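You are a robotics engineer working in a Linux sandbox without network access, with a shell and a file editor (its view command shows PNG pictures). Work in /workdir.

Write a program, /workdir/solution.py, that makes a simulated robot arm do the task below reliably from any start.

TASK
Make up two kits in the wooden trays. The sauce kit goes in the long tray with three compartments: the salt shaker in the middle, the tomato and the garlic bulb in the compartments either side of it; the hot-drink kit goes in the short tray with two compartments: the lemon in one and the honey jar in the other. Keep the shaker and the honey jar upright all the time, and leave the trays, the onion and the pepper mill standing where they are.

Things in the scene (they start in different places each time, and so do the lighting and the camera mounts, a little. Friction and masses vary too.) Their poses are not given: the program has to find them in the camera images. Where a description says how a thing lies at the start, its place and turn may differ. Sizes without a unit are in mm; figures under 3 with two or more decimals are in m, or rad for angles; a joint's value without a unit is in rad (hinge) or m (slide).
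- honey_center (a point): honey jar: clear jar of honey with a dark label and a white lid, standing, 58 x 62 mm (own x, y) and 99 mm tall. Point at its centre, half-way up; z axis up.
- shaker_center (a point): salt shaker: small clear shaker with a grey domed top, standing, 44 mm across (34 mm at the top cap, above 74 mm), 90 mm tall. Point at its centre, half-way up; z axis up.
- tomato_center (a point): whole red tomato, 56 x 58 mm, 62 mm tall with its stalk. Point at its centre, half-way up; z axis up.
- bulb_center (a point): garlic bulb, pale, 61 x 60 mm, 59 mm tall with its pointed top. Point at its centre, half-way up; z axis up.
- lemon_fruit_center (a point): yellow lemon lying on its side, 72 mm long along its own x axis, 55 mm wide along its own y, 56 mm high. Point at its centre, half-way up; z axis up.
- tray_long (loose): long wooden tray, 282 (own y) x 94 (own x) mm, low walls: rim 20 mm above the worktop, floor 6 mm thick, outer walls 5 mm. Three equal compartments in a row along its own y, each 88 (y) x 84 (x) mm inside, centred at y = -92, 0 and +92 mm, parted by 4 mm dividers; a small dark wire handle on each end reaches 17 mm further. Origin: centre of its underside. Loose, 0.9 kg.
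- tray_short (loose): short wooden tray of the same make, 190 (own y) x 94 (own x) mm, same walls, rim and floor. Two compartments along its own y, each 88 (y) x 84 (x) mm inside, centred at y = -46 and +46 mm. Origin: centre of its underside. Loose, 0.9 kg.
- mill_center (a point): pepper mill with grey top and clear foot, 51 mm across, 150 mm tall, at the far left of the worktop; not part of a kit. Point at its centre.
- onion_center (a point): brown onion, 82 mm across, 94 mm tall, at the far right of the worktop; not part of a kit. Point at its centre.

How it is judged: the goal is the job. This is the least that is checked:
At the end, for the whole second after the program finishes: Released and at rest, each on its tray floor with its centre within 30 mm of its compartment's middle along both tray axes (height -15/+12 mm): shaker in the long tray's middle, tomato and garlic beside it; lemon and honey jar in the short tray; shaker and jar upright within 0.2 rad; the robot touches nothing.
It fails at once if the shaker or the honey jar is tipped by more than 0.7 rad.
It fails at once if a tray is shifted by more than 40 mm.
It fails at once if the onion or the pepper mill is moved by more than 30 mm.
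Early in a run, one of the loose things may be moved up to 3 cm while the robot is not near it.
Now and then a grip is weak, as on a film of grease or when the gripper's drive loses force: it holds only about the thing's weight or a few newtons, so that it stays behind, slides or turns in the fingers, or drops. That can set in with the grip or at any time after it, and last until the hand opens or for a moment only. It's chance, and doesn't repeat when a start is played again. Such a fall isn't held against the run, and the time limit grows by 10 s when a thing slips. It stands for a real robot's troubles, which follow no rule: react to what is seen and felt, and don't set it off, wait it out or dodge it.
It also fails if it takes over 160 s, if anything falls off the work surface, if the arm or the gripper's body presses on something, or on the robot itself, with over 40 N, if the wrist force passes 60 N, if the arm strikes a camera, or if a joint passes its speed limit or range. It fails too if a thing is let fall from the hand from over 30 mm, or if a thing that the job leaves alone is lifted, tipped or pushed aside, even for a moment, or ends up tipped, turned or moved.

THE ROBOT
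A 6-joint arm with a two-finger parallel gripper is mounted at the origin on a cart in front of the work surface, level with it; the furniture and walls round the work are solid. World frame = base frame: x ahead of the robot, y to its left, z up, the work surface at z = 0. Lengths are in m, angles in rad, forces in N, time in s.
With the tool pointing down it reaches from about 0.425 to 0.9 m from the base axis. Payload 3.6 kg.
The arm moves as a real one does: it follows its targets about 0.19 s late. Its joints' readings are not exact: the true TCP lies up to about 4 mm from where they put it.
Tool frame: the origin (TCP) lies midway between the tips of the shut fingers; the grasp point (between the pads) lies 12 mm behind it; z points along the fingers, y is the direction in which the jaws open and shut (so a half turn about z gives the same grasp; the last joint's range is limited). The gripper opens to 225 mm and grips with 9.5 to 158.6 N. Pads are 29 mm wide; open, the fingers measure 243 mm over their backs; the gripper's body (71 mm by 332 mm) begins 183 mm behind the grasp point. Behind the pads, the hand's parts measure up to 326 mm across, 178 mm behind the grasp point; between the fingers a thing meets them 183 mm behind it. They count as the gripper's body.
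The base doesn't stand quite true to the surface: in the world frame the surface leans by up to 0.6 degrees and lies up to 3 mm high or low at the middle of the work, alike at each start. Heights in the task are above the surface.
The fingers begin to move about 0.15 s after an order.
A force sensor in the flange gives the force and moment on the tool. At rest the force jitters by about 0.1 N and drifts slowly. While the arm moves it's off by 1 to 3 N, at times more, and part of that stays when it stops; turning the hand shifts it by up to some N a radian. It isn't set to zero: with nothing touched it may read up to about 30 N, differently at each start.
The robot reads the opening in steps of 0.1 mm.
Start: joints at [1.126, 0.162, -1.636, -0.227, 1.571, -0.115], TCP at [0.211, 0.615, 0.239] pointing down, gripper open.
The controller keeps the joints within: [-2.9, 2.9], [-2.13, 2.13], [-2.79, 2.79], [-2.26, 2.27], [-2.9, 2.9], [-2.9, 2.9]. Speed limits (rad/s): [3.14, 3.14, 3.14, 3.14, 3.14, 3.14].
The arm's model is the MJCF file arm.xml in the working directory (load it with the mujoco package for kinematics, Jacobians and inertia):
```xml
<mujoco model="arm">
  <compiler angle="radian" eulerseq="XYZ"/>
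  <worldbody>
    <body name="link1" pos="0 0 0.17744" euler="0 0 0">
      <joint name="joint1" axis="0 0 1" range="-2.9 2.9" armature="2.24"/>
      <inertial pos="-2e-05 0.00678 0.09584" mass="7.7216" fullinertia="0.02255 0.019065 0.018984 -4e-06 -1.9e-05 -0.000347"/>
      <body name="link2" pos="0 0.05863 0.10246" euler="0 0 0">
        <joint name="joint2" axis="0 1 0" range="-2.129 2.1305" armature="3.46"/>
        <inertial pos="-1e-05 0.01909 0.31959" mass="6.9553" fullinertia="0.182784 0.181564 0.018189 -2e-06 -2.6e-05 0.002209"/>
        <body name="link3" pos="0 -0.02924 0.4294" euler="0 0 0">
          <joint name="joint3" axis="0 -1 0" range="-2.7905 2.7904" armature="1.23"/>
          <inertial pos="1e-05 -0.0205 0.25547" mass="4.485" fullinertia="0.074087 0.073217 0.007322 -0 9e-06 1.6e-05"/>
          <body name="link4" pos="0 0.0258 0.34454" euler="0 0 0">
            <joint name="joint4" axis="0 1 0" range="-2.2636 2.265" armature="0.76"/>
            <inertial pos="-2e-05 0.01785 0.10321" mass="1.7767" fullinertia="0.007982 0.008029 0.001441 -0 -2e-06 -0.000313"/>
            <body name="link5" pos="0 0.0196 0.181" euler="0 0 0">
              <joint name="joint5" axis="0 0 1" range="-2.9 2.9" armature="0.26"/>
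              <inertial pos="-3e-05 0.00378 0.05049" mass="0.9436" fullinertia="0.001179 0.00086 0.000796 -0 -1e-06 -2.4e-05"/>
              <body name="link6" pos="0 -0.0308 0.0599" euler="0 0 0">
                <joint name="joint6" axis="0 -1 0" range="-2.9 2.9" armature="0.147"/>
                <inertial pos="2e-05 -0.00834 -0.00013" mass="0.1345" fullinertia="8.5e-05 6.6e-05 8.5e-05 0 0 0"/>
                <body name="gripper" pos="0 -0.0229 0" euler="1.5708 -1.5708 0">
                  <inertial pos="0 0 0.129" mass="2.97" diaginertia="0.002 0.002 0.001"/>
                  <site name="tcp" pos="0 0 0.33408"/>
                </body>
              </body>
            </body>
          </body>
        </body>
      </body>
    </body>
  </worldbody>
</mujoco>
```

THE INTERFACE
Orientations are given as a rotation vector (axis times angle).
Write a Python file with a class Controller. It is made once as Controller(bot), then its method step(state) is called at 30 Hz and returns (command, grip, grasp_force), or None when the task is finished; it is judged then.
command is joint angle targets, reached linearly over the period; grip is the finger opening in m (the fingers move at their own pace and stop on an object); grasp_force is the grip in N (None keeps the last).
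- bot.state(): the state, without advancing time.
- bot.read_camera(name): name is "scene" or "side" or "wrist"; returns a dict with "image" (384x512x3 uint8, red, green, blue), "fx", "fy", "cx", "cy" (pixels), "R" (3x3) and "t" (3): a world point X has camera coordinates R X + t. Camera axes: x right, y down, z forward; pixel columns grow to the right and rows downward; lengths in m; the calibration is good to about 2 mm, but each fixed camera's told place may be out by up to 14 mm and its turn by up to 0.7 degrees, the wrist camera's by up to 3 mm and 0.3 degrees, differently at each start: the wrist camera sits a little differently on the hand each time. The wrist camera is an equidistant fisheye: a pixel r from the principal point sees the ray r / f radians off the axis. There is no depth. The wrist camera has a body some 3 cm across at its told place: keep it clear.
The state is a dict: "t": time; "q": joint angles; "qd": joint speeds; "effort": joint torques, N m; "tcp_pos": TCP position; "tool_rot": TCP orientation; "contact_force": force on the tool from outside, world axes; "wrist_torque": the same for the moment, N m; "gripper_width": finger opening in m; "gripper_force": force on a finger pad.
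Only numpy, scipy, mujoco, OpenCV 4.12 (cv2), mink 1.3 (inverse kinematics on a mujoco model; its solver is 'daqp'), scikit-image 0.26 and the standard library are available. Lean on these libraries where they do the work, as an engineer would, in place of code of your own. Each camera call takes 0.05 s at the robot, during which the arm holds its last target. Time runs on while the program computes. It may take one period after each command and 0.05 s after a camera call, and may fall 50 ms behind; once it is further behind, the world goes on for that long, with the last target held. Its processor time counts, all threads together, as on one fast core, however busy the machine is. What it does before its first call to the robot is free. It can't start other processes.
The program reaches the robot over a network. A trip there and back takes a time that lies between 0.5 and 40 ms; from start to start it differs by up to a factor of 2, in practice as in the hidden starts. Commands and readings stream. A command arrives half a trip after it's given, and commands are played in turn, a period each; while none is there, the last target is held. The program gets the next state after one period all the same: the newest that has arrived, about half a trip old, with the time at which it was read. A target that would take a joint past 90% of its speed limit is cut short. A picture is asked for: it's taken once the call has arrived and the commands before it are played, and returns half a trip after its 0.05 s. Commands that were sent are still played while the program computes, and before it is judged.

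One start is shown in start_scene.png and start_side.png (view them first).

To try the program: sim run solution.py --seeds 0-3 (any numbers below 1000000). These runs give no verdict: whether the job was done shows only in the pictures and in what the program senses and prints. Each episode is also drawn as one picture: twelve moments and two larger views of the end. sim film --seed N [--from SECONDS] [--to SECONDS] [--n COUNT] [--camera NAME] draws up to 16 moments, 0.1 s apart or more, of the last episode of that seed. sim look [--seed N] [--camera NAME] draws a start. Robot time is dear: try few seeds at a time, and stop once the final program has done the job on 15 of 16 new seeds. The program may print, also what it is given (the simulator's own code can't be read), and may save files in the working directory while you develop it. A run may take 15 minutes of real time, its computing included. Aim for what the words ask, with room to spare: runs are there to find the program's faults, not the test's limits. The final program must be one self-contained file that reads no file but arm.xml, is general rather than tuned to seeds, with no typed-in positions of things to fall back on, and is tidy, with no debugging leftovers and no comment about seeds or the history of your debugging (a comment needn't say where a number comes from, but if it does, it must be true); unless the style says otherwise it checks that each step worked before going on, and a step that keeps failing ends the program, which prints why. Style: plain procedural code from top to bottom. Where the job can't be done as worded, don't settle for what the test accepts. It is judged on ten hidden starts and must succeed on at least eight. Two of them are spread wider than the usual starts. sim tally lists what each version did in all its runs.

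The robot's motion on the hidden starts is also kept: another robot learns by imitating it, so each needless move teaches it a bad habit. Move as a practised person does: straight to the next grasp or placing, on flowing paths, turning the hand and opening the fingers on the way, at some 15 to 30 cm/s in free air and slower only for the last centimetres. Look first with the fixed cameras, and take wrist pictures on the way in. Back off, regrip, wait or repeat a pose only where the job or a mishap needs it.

View /workdir/start_scene.png

View /workdir/start_side.png

```bash
cd /workdir; ls -la; cat arm.xml; sim --help; sim run --help; sim look --help; sim film --help; nproc; python -V
```

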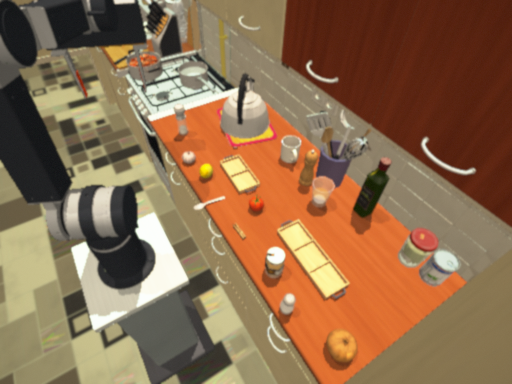

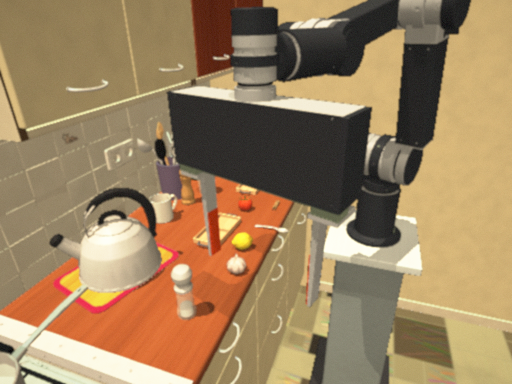

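```text
total 604
drwxr-xr-x  3 agent agent   4096 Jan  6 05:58 .
drwxr-xr-x 23 root  root    4096 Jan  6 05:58 ..
-rw-r--r--  1 agent agent   2094 Jan  1  1970 arm.xml
drwxr-xr-x  2 agent agent   4096 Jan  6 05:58 pics
-rw-r--r--  1 agent agent 284319 Jan  1  1970 start_scene.png
-rw-r--r--  1 agent agent 315246 Jan  1  1970 start_side.png
<mujoco model="arm">
  <compiler angle="radian" eulerseq="XYZ"/>
  <worldbody>
    <body name="link1" pos="0 0 0.17744" euler="0 0 0">
      <joint name="joint1" axis="0 0 1" range="-2.9 2.9" armature="2.24"/>
      <inertial pos="-2e-05 0.00678 0.09584" mass="7.7216" fullinertia="0.02255 0.019065 0.018984 -4e-06 -1.9e-05 -0.000347"/>
      <body name="link2" pos="0 0.05863 0.10246" euler="0 0 0">
        <joint name="joint2" axis="0 1 0" range="-2.129 2.1305" armature="3.46"/>
        <inertial pos="-1e-05 0.01909 0.31959" mass="6.9553" fullinertia="0.182784 0.181564 0.018189 -2e-06 -2.6e-05 0.002209"/>
        <body name="link3" pos="0 -0.02924 0.4294" euler="0 0 0">
          <joint name="joint3" axis="0 -1 0" range="-2.7905 2.7904" armature="1.23"/>
          <inertial pos="1e-05 -0.0205 0.25547" mass="4.485" fullinertia="0.074087 0.073217 0.007322 -0 9e-06 1.6e-05"/>
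          <body name="link4" pos="0 0.0258 0.34454" euler="0 0 0">
            <joint name="joint4" axis="0 1 0" range="-2.2636 2.265" armature="0.76"/>
            <inertial pos="-2e-05 0.01785 0.10321" mass="1.7767" fullinertia="0.007982 0.008029 0.001441 -0 -2e-06 -0.000313"/>
            <body name="link5" pos="0 0.0196 0.181" euler="0 0 0">
              <joint name="joint5" axis="0 0 1" range="-2.9 2.9" armature="0.26"/>
              <inertial pos="-3e-05 0.00378 0.05049" mass="0.9436" fullinertia="0.001179 0.00086 0.000796 -0 -1e-06 -2.4e-05"/>
              <body name="link6" pos="0 -0.0308 0.0599" euler="0 0 0">
                <joint name="joint6" axis="0 -1 0" range="-2.9 2.9" armature="0.147"/>
                <inertial pos="2e-05 -0.00834 -0.00013" mass="0.1345" fullinertia="8.5e-05 6.6e-05 8.5e-05 0 0 0"/>
                <body name="gripper" pos="0 -0.0229 0" euler="1.5708 -1.5708 0">
                  <inertial pos="0 0 0.129" mass="2.97" diaginertia="0.002 0.002 0.001"/>
                  <site name="tcp" pos="0 0 0.33408"/>
                </body>
              </body>
            </body>
          </body>
        </body>
      </body>
    </body>
  </worldbody>
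</mujoco>usage: sim [-h] {run,look,film,tally} ...

positional arguments:
  {run,look,film,tally}

options:
  -h, --help            show this help message and exit
usage: sim run [-h] [--seeds SEEDS] [--film] program

positional arguments:
  program

options:
  -h, --help     show this help message and exit
  --seeds SEEDS
  --film
usage: sim look [-h] [--seed SEED] [--camera CAMERA]

options:
  -h, --help       show this help message and exit
  --seed SEED
  --camera CAMERA
usage: sim film [-h] [--seed SEED] [--from START] [--to STOP] [--n N]
                [--camera CAMERA]

options:
  -h, --help       show this help message and exit
  --seed SEED
  --from START
  --to STOP
  --n N
  --camera CAMERA
4
Python 3.13.15
```

```bash
cd /workdir; for s in 0 1 2 3 4 5; do sim look --seed $s; done; sim look --seed 0 --camera wrist; ls -la pics; sim tally
```

```text
picture: /workdir/pics/look_1.png
picture: /workdir/pics/look_2.png
picture: /workdir/pics/look_3.png
picture: /workdir/pics/look_4.png
picture: /workdir/pics/look_5.png
picture: /workdir/pics/look_6.png
picture: /workdir/pics/look_7.png
total 1932
drwxr-xr-x 2 agent agent   4096 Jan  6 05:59 .
drwxr-xr-x 3 agent agent   4096 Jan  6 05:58 ..
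-rw-r--r-- 1 agent agent 272407 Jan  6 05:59 look_1.png
-rw-r--r-- 1 agent agent 282590 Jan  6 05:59 look_2.png
-rw-r--r-- 1 agent agent 288271 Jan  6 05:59 look_3.png
-rw-r--r-- 1 agent agent 281658 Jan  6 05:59 look_4.png
-rw-r--r-- 1 agent agent 280861 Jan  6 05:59 look_5.png
-rw-r--r-- 1 agent agent 289117 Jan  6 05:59 look_6.png
-rw-r--r-- 1 agent agent 265222 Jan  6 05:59 look_7.png
no runs yet
```

```bash
cd /workdir; mkdir -p dev; python -c "
import cv2,numpy as np
ims=[cv2.imread(f'pics/look_{i}.png') for i in range(1,7)]
print(ims[0].shape)
cv2.imwrite('dev/m.png',np.vstack([np.hstack(ims[:3]),np.hstack(ims[3:])]))
cv2.imwrite('dev/b.png',cv2.resize(ims[0][60:384,120:480],None,fx=3.5,fy=3.5,interpolation=cv2.INTER_CUBIC))
"
```

View /workdir/dev/m.png

View /workdir/dev/b.png

View /workdir/pics/look_7.png

```text
(384, 512, 3)
```

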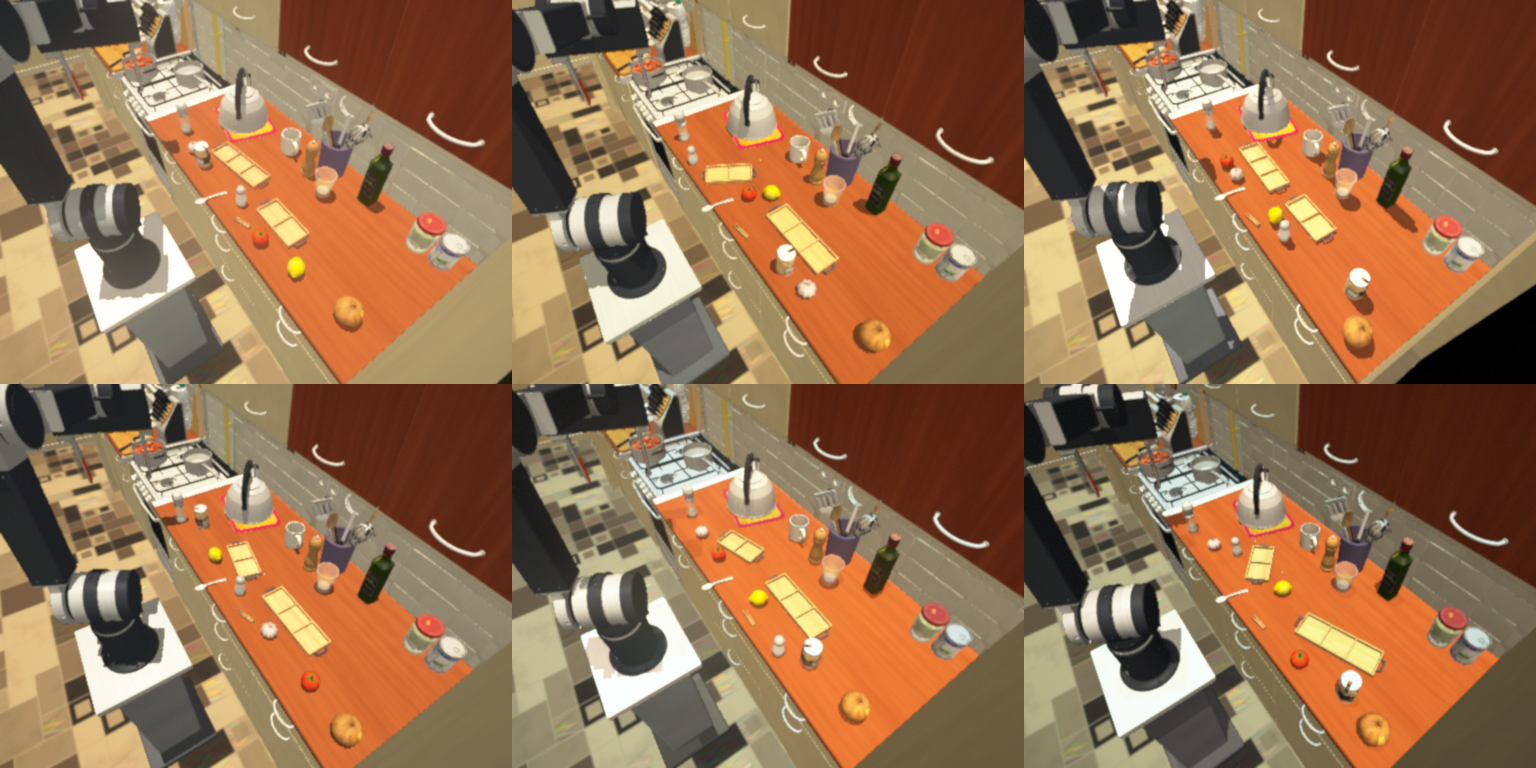

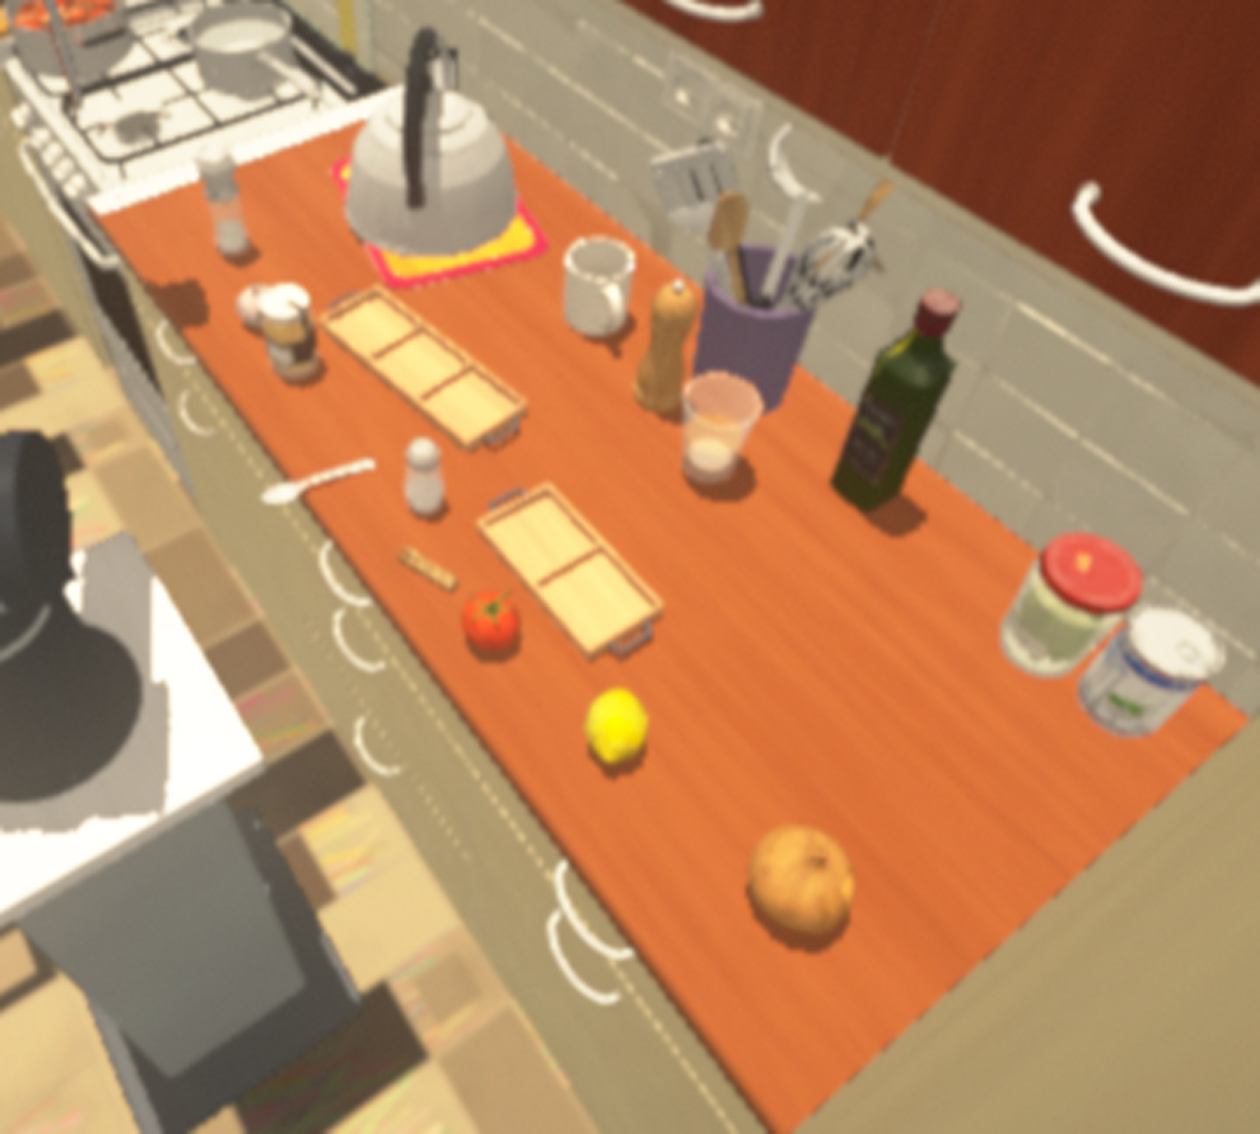

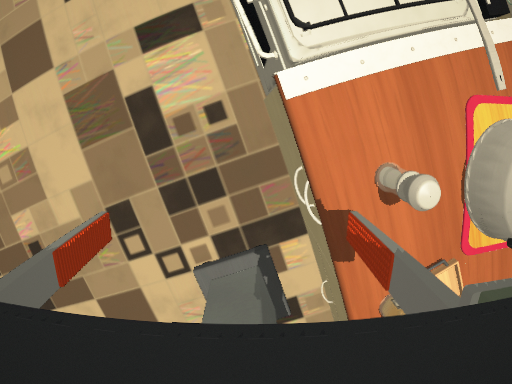

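```bash
cd /workdir; cat > dev/dump.py <<'E'
import pickle,os,numpy as np,time
class Controller:
    def __init__(s,bot):
        s.bot=bot
    def step(s,st):
        d={n:s.bot.read_camera(n) for n in ('scene','side','wrist')}
        d['state']=st
        k=len([f for f in os.listdir('/workdir/dev') if f.startswith('d_')])
        fn=f'/workdir/dev/d_{int(time.time()*1000)%10**8}.pkl'
        pickle.dump(d,open(fn,'wb'))
        print(fn)
        np.set_printoptions(precision=4,suppress=True)
        for n in ('scene','side','wrist'):
            c=d[n];print(n,[k for k in c],c['fx'],c['fy'],c['cx'],c['cy'],-np.array(c['R']).T@c['t'],np.array(c['R']).ravel())
        print(st)
        return None
E
time sim run dev/dump.py --seeds 0-1; ls dev pics
```

```text
seed 0: ran (1.46 s)
  peaks (forces smoothed over 0.04 s; joint_speed as a share of its limit): {'wrist_N': 0.3, 'joint_speed': 0.0}
  printed:
    /workdir/dev/d_15212583.pkl
    scene ['image', 'fx', 'fy', 'cx', 'cy', 'R', 't'] 307.6631064886476 307.6631064886476 251.33029700250333 192.08792370036159 [ 0.0673 -0.6384  0.9231] [ 0.8275 -0.5609 -0.0263 -0.4385 -0.6163 -0.6541  0.3507  0.5528 -0.7559]
    side ['image', 'fx', 'fy', 'cx', 'cy', 'R', 't'] 343.3307721834042 343.3307721834042 251.85091571509201 191.18036769415548 [0.0369 1.106  0.635 ] [-0.9347 -0.3553 -0.0073 -0.1463  0.4036 -0.9032  0.3238 -0.8431 -0.4293]
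    wrist ['image', 'fx', 'fy', 'cx', 'cy', 'R', 't'] 337.9431976052206 337.9431976052206 248.21921330792063 196.76871078503714 [0.26   0.6996 0.5313] [ 0.9459 -0.3244 -0.0007 -0.3155 -0.9202  0.2316 -0.0758 -0.2188 -0.9728]
    {'t': 0.0, 'q': array([ 1.1257,  0.1618, -1.6363, -0.2264,  1.5708, -0.1153]), 'qd': array([ 0.0007, -0.0006, -0.0018, -0.0012, -0.0011, -0.0003]), 'effort': array([  0.0932, -59.5392,  40.7945, -11.1366,  -0.0112,   0.0273]), 'tcp_pos': array([0.2104, 0.6147, 0.238 ]), 'tool_rot': array([ 2.5556,  1.8264, -0.0013]), 'contact_force': array([  6.8817,  12.9895, -21.7422]), 'wrist_torque': array([ 0.3245, -0.4063, -0.1395]), 'gripper_force': 0.0, 'gripper_width': 0.2249}
seed 1: ran (1.46 s)
  peaks (forces smoothed over 0.04 s; joint_speed as a share of its limit): {'wrist_N': 0.3, 'joint_speed': 0.0}
  printed:
    /workdir/dev/d_15212652.pkl
    scene ['image', 'fx', 'fy', 'cx', 'cy', 'R', 't'] 307.6631064886476 307.6631064886476 251.33029700250333 192.08792370036159 [ 0.0869 -0.6177  0.918 ] [ 0.8318 -0.5551 -0.0009 -0.4168 -0.6234 -0.6615  0.3666  0.5506 -0.7499]
    side ['image', 'fx', 'fy', 'cx', 'cy', 'R', 't'] 343.3307721834042 343.3307721834042 251.85091571509201 191.18036769415548 [0.0547 1.1103 0.6591] [-0.9418 -0.3362 -0.0021 -0.1471  0.4177 -0.8966  0.3023 -0.8441 -0.4428]
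    wrist ['image', 'fx', 'fy', 'cx', 'cy', 'R', 't'] 337.9431976052206 337.9431976052206 248.21921330792063 196.76871078503714 [0.26   0.6996 0.5313] [ 0.9459 -0.3244 -0.0007 -0.3155 -0.9202  0.2316 -0.0758 -0.2188 -0.9728]
    {'t': 0.0, 'q': array([ 1.1257,  0.1618, -1.6363, -0.2264,  1.5708, -0.1153]), 'qd': array([-0.0007,  0.0003, -0.0015, -0.0005,  0.0026,  0.0014]), 'effort': array([  0.108 , -59.6283,  40.8281, -11.1265,   0.0639,   0.0634]), 'tcp_pos': array([0.2104, 0.6147, 0.238 ]), 'tool_rot': array([ 2.5556,  1.8264, -0.0013]), 'contact_force': array([  1.8688, -12.5523,  -5.6111]), 'wrist_torque': array([-0.1351,  0.0487, -0.146 ]), 'gripper_force': 0.0, 'gripper_width': 0.2249}
2 run
dev:
b.png
d_15212583.pkl
d_15212652.pkl
dump.py
m.png

pics:
look_1.png
look_2.png
look_3.png
look_4.png
look_5.png
look_6.png
look_7.png

real	0m6.763s
user	0m0.055s
sys	0m0.013s
```

```bash
cd /workdir; cat > dev/v1.py <<'E'
import pickle,glob,cv2,numpy as np,mujoco
from scipy.spatial.transform import Rotation as Ro
np.set_printoptions(precision=4,suppress=True)
fs=sorted(glob.glob('dev/d_*.pkl'))
out=[]
for f in fs:
    d=pickle.load(open(f,'rb'))
    c=d['scene'];R=np.array(c['R']);t=np.array(c['t'])
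    xs=np.arange(0.3,1.15,0.001);ys=np.arange(0.8,-0.8,-0.001)
    X,Y=np.meshgrid(xs,ys,indexing='ij')
    P=np.stack([X,Y,0*X],-1)@R.T+t
    u=(c['fx']*P[...,0]/P[...,2]+c['cx']).astype('f4');v=(c['fy']*P[...,1]/P[...,2]+c['cy']).astype('f4')
    o=cv2.remap(c['image'],u,v,cv2.INTER_CUBIC)[::-1,:,::-1].copy()
    for y in np.arange(-0.7,0.8,0.1):
        k=int(round((0.8-y)*1000));cv2.line(o,(k,0),(k,10),(255,255,255));cv2.putText(o,'%.1f'%y,(k-15,25),0,0.5,(255,255,255))
    for x in np.arange(0.4,1.15,0.1):
        k=int(round((1.15-x)*1000));cv2.line(o,(0,k),(1600,k),(255,255,255));cv2.putText(o,'%.1f'%x,(0,k),0,0.5,(255,255,255))
    out.append(o)
    st=d['state'];Rt=Ro.from_rotvec(st['tool_rot']).as_matrix();w=d['wrist']
    print(Rt, Rt.T@(-np.array(w['R']).T@w['t']-st['tcp_pos']), Rt.T@np.array(w['R']).T)
cv2.imwrite('dev/m.png',np.vstack(out))
d=pickle.load(open(fs[0],'rb'))
cv2.imwrite('dev/b.png',cv2.resize(np.hstack([d['wrist']['image'],d['side']['image']])[...,::-1],None,fx=1.6,fy=1.6,interpolation=cv2.INTER_CUBIC))
E
python dev/v1.py
```

View /workdir/dev/m.png

View /workdir/dev/b.png

```text
[[ 0.3238  0.9461 -0.0004]
 [ 0.9461 -0.3238 -0.0008]
 [-0.0009 -0.0001 -1.    ]] [ 0.0961  0.0194 -0.2933] [[-0.0006 -0.973  -0.2307]
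 [ 1.     -0.0005 -0.0007]
 [ 0.0006 -0.2307  0.973 ]]
[[ 0.3239  0.9461 -0.0004]
 [ 0.9461 -0.3239 -0.0008]
 [-0.0009 -0.0001 -1.    ]] [ 0.0961  0.0194 -0.2933] [[-0.0006 -0.973  -0.2307]
 [ 1.     -0.0005 -0.0007]
 [ 0.0006 -0.2307  0.973 ]]
```

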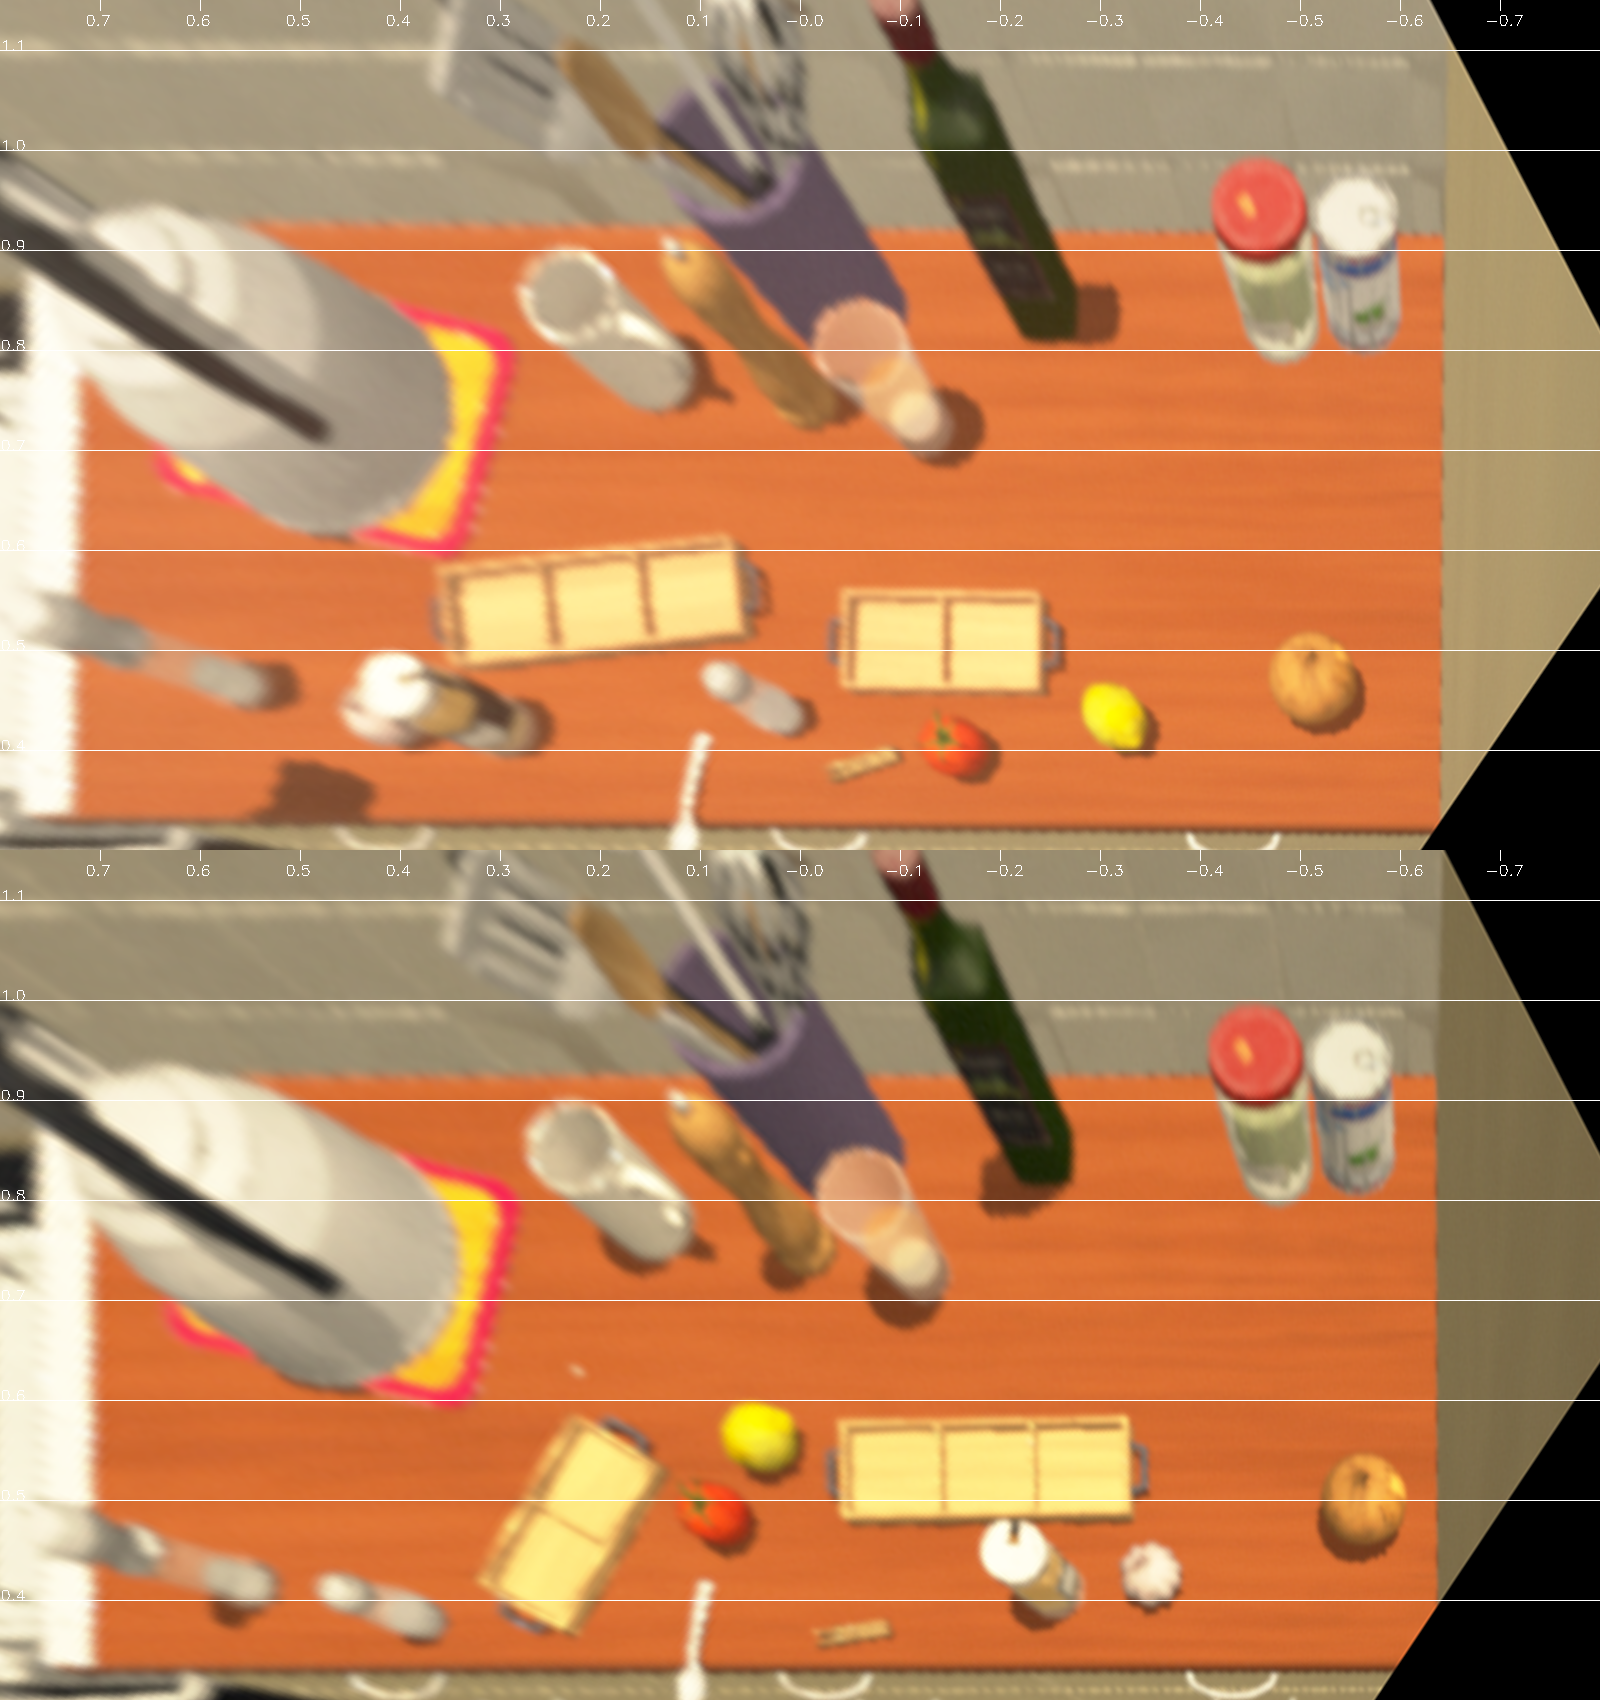

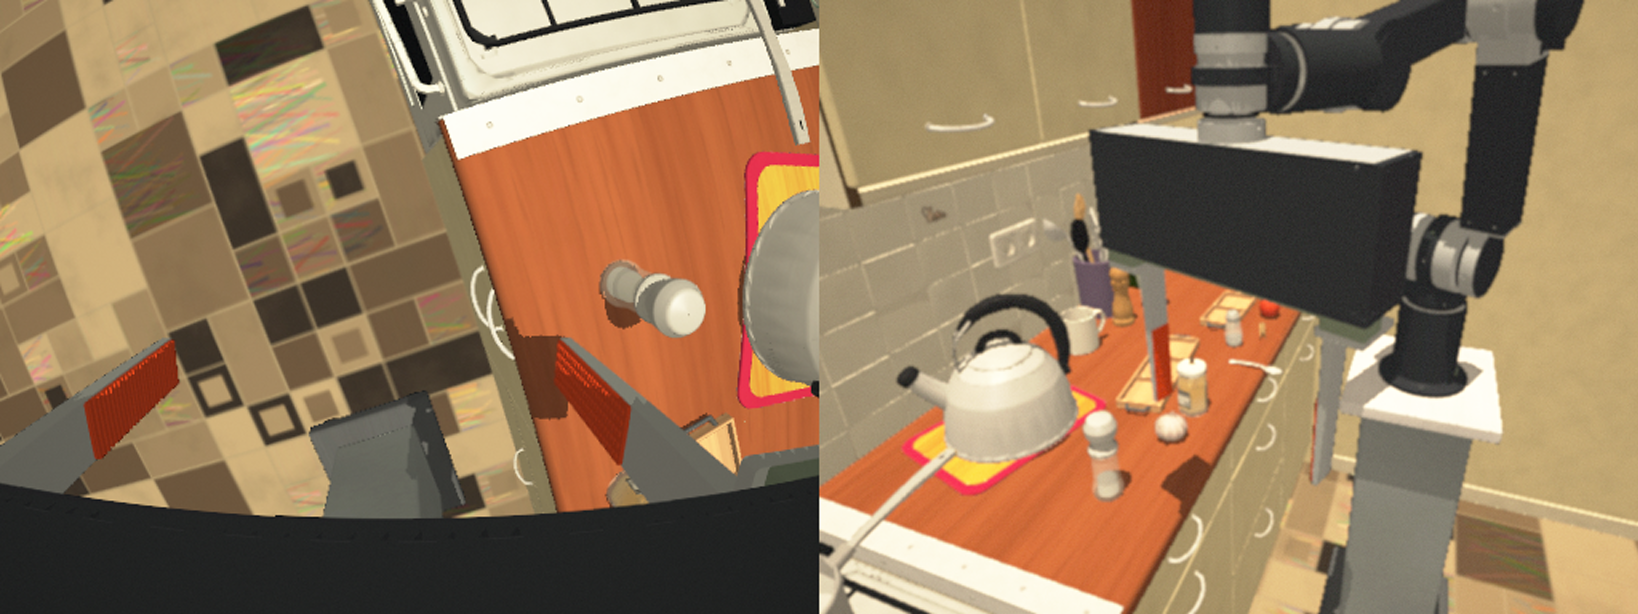

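```bash
cd /workdir; cat > dev/v2.py <<'E'
import pickle,glob,cv2,numpy as np
fs=sorted(glob.glob('dev/d_*.pkl'))
d=pickle.load(open(fs[0],'rb'))
o=[]
for n in('scene','side'):
    im=cv2.resize(d[n]['image'][...,::-1],None,fx=2,fy=2,interpolation=cv2.INTER_CUBIC)
    for u in range(0,512,50):
        for v in range(0,384,50):
            cv2.circle(im,(2*u,2*v),2,(255,255,0),-1)
            if v==50: cv2.putText(im,str(u),(2*u,2*v-5),0,0.4,(255,255,0))
            if u==0: cv2.putText(im,str(v),(2*u,2*v-5),0,0.4,(255,255,0))
    o.append(im)
cv2.imwrite('dev/m.png',np.vstack(o))
E
python dev/v2.py
```

View /workdir/dev/m.png

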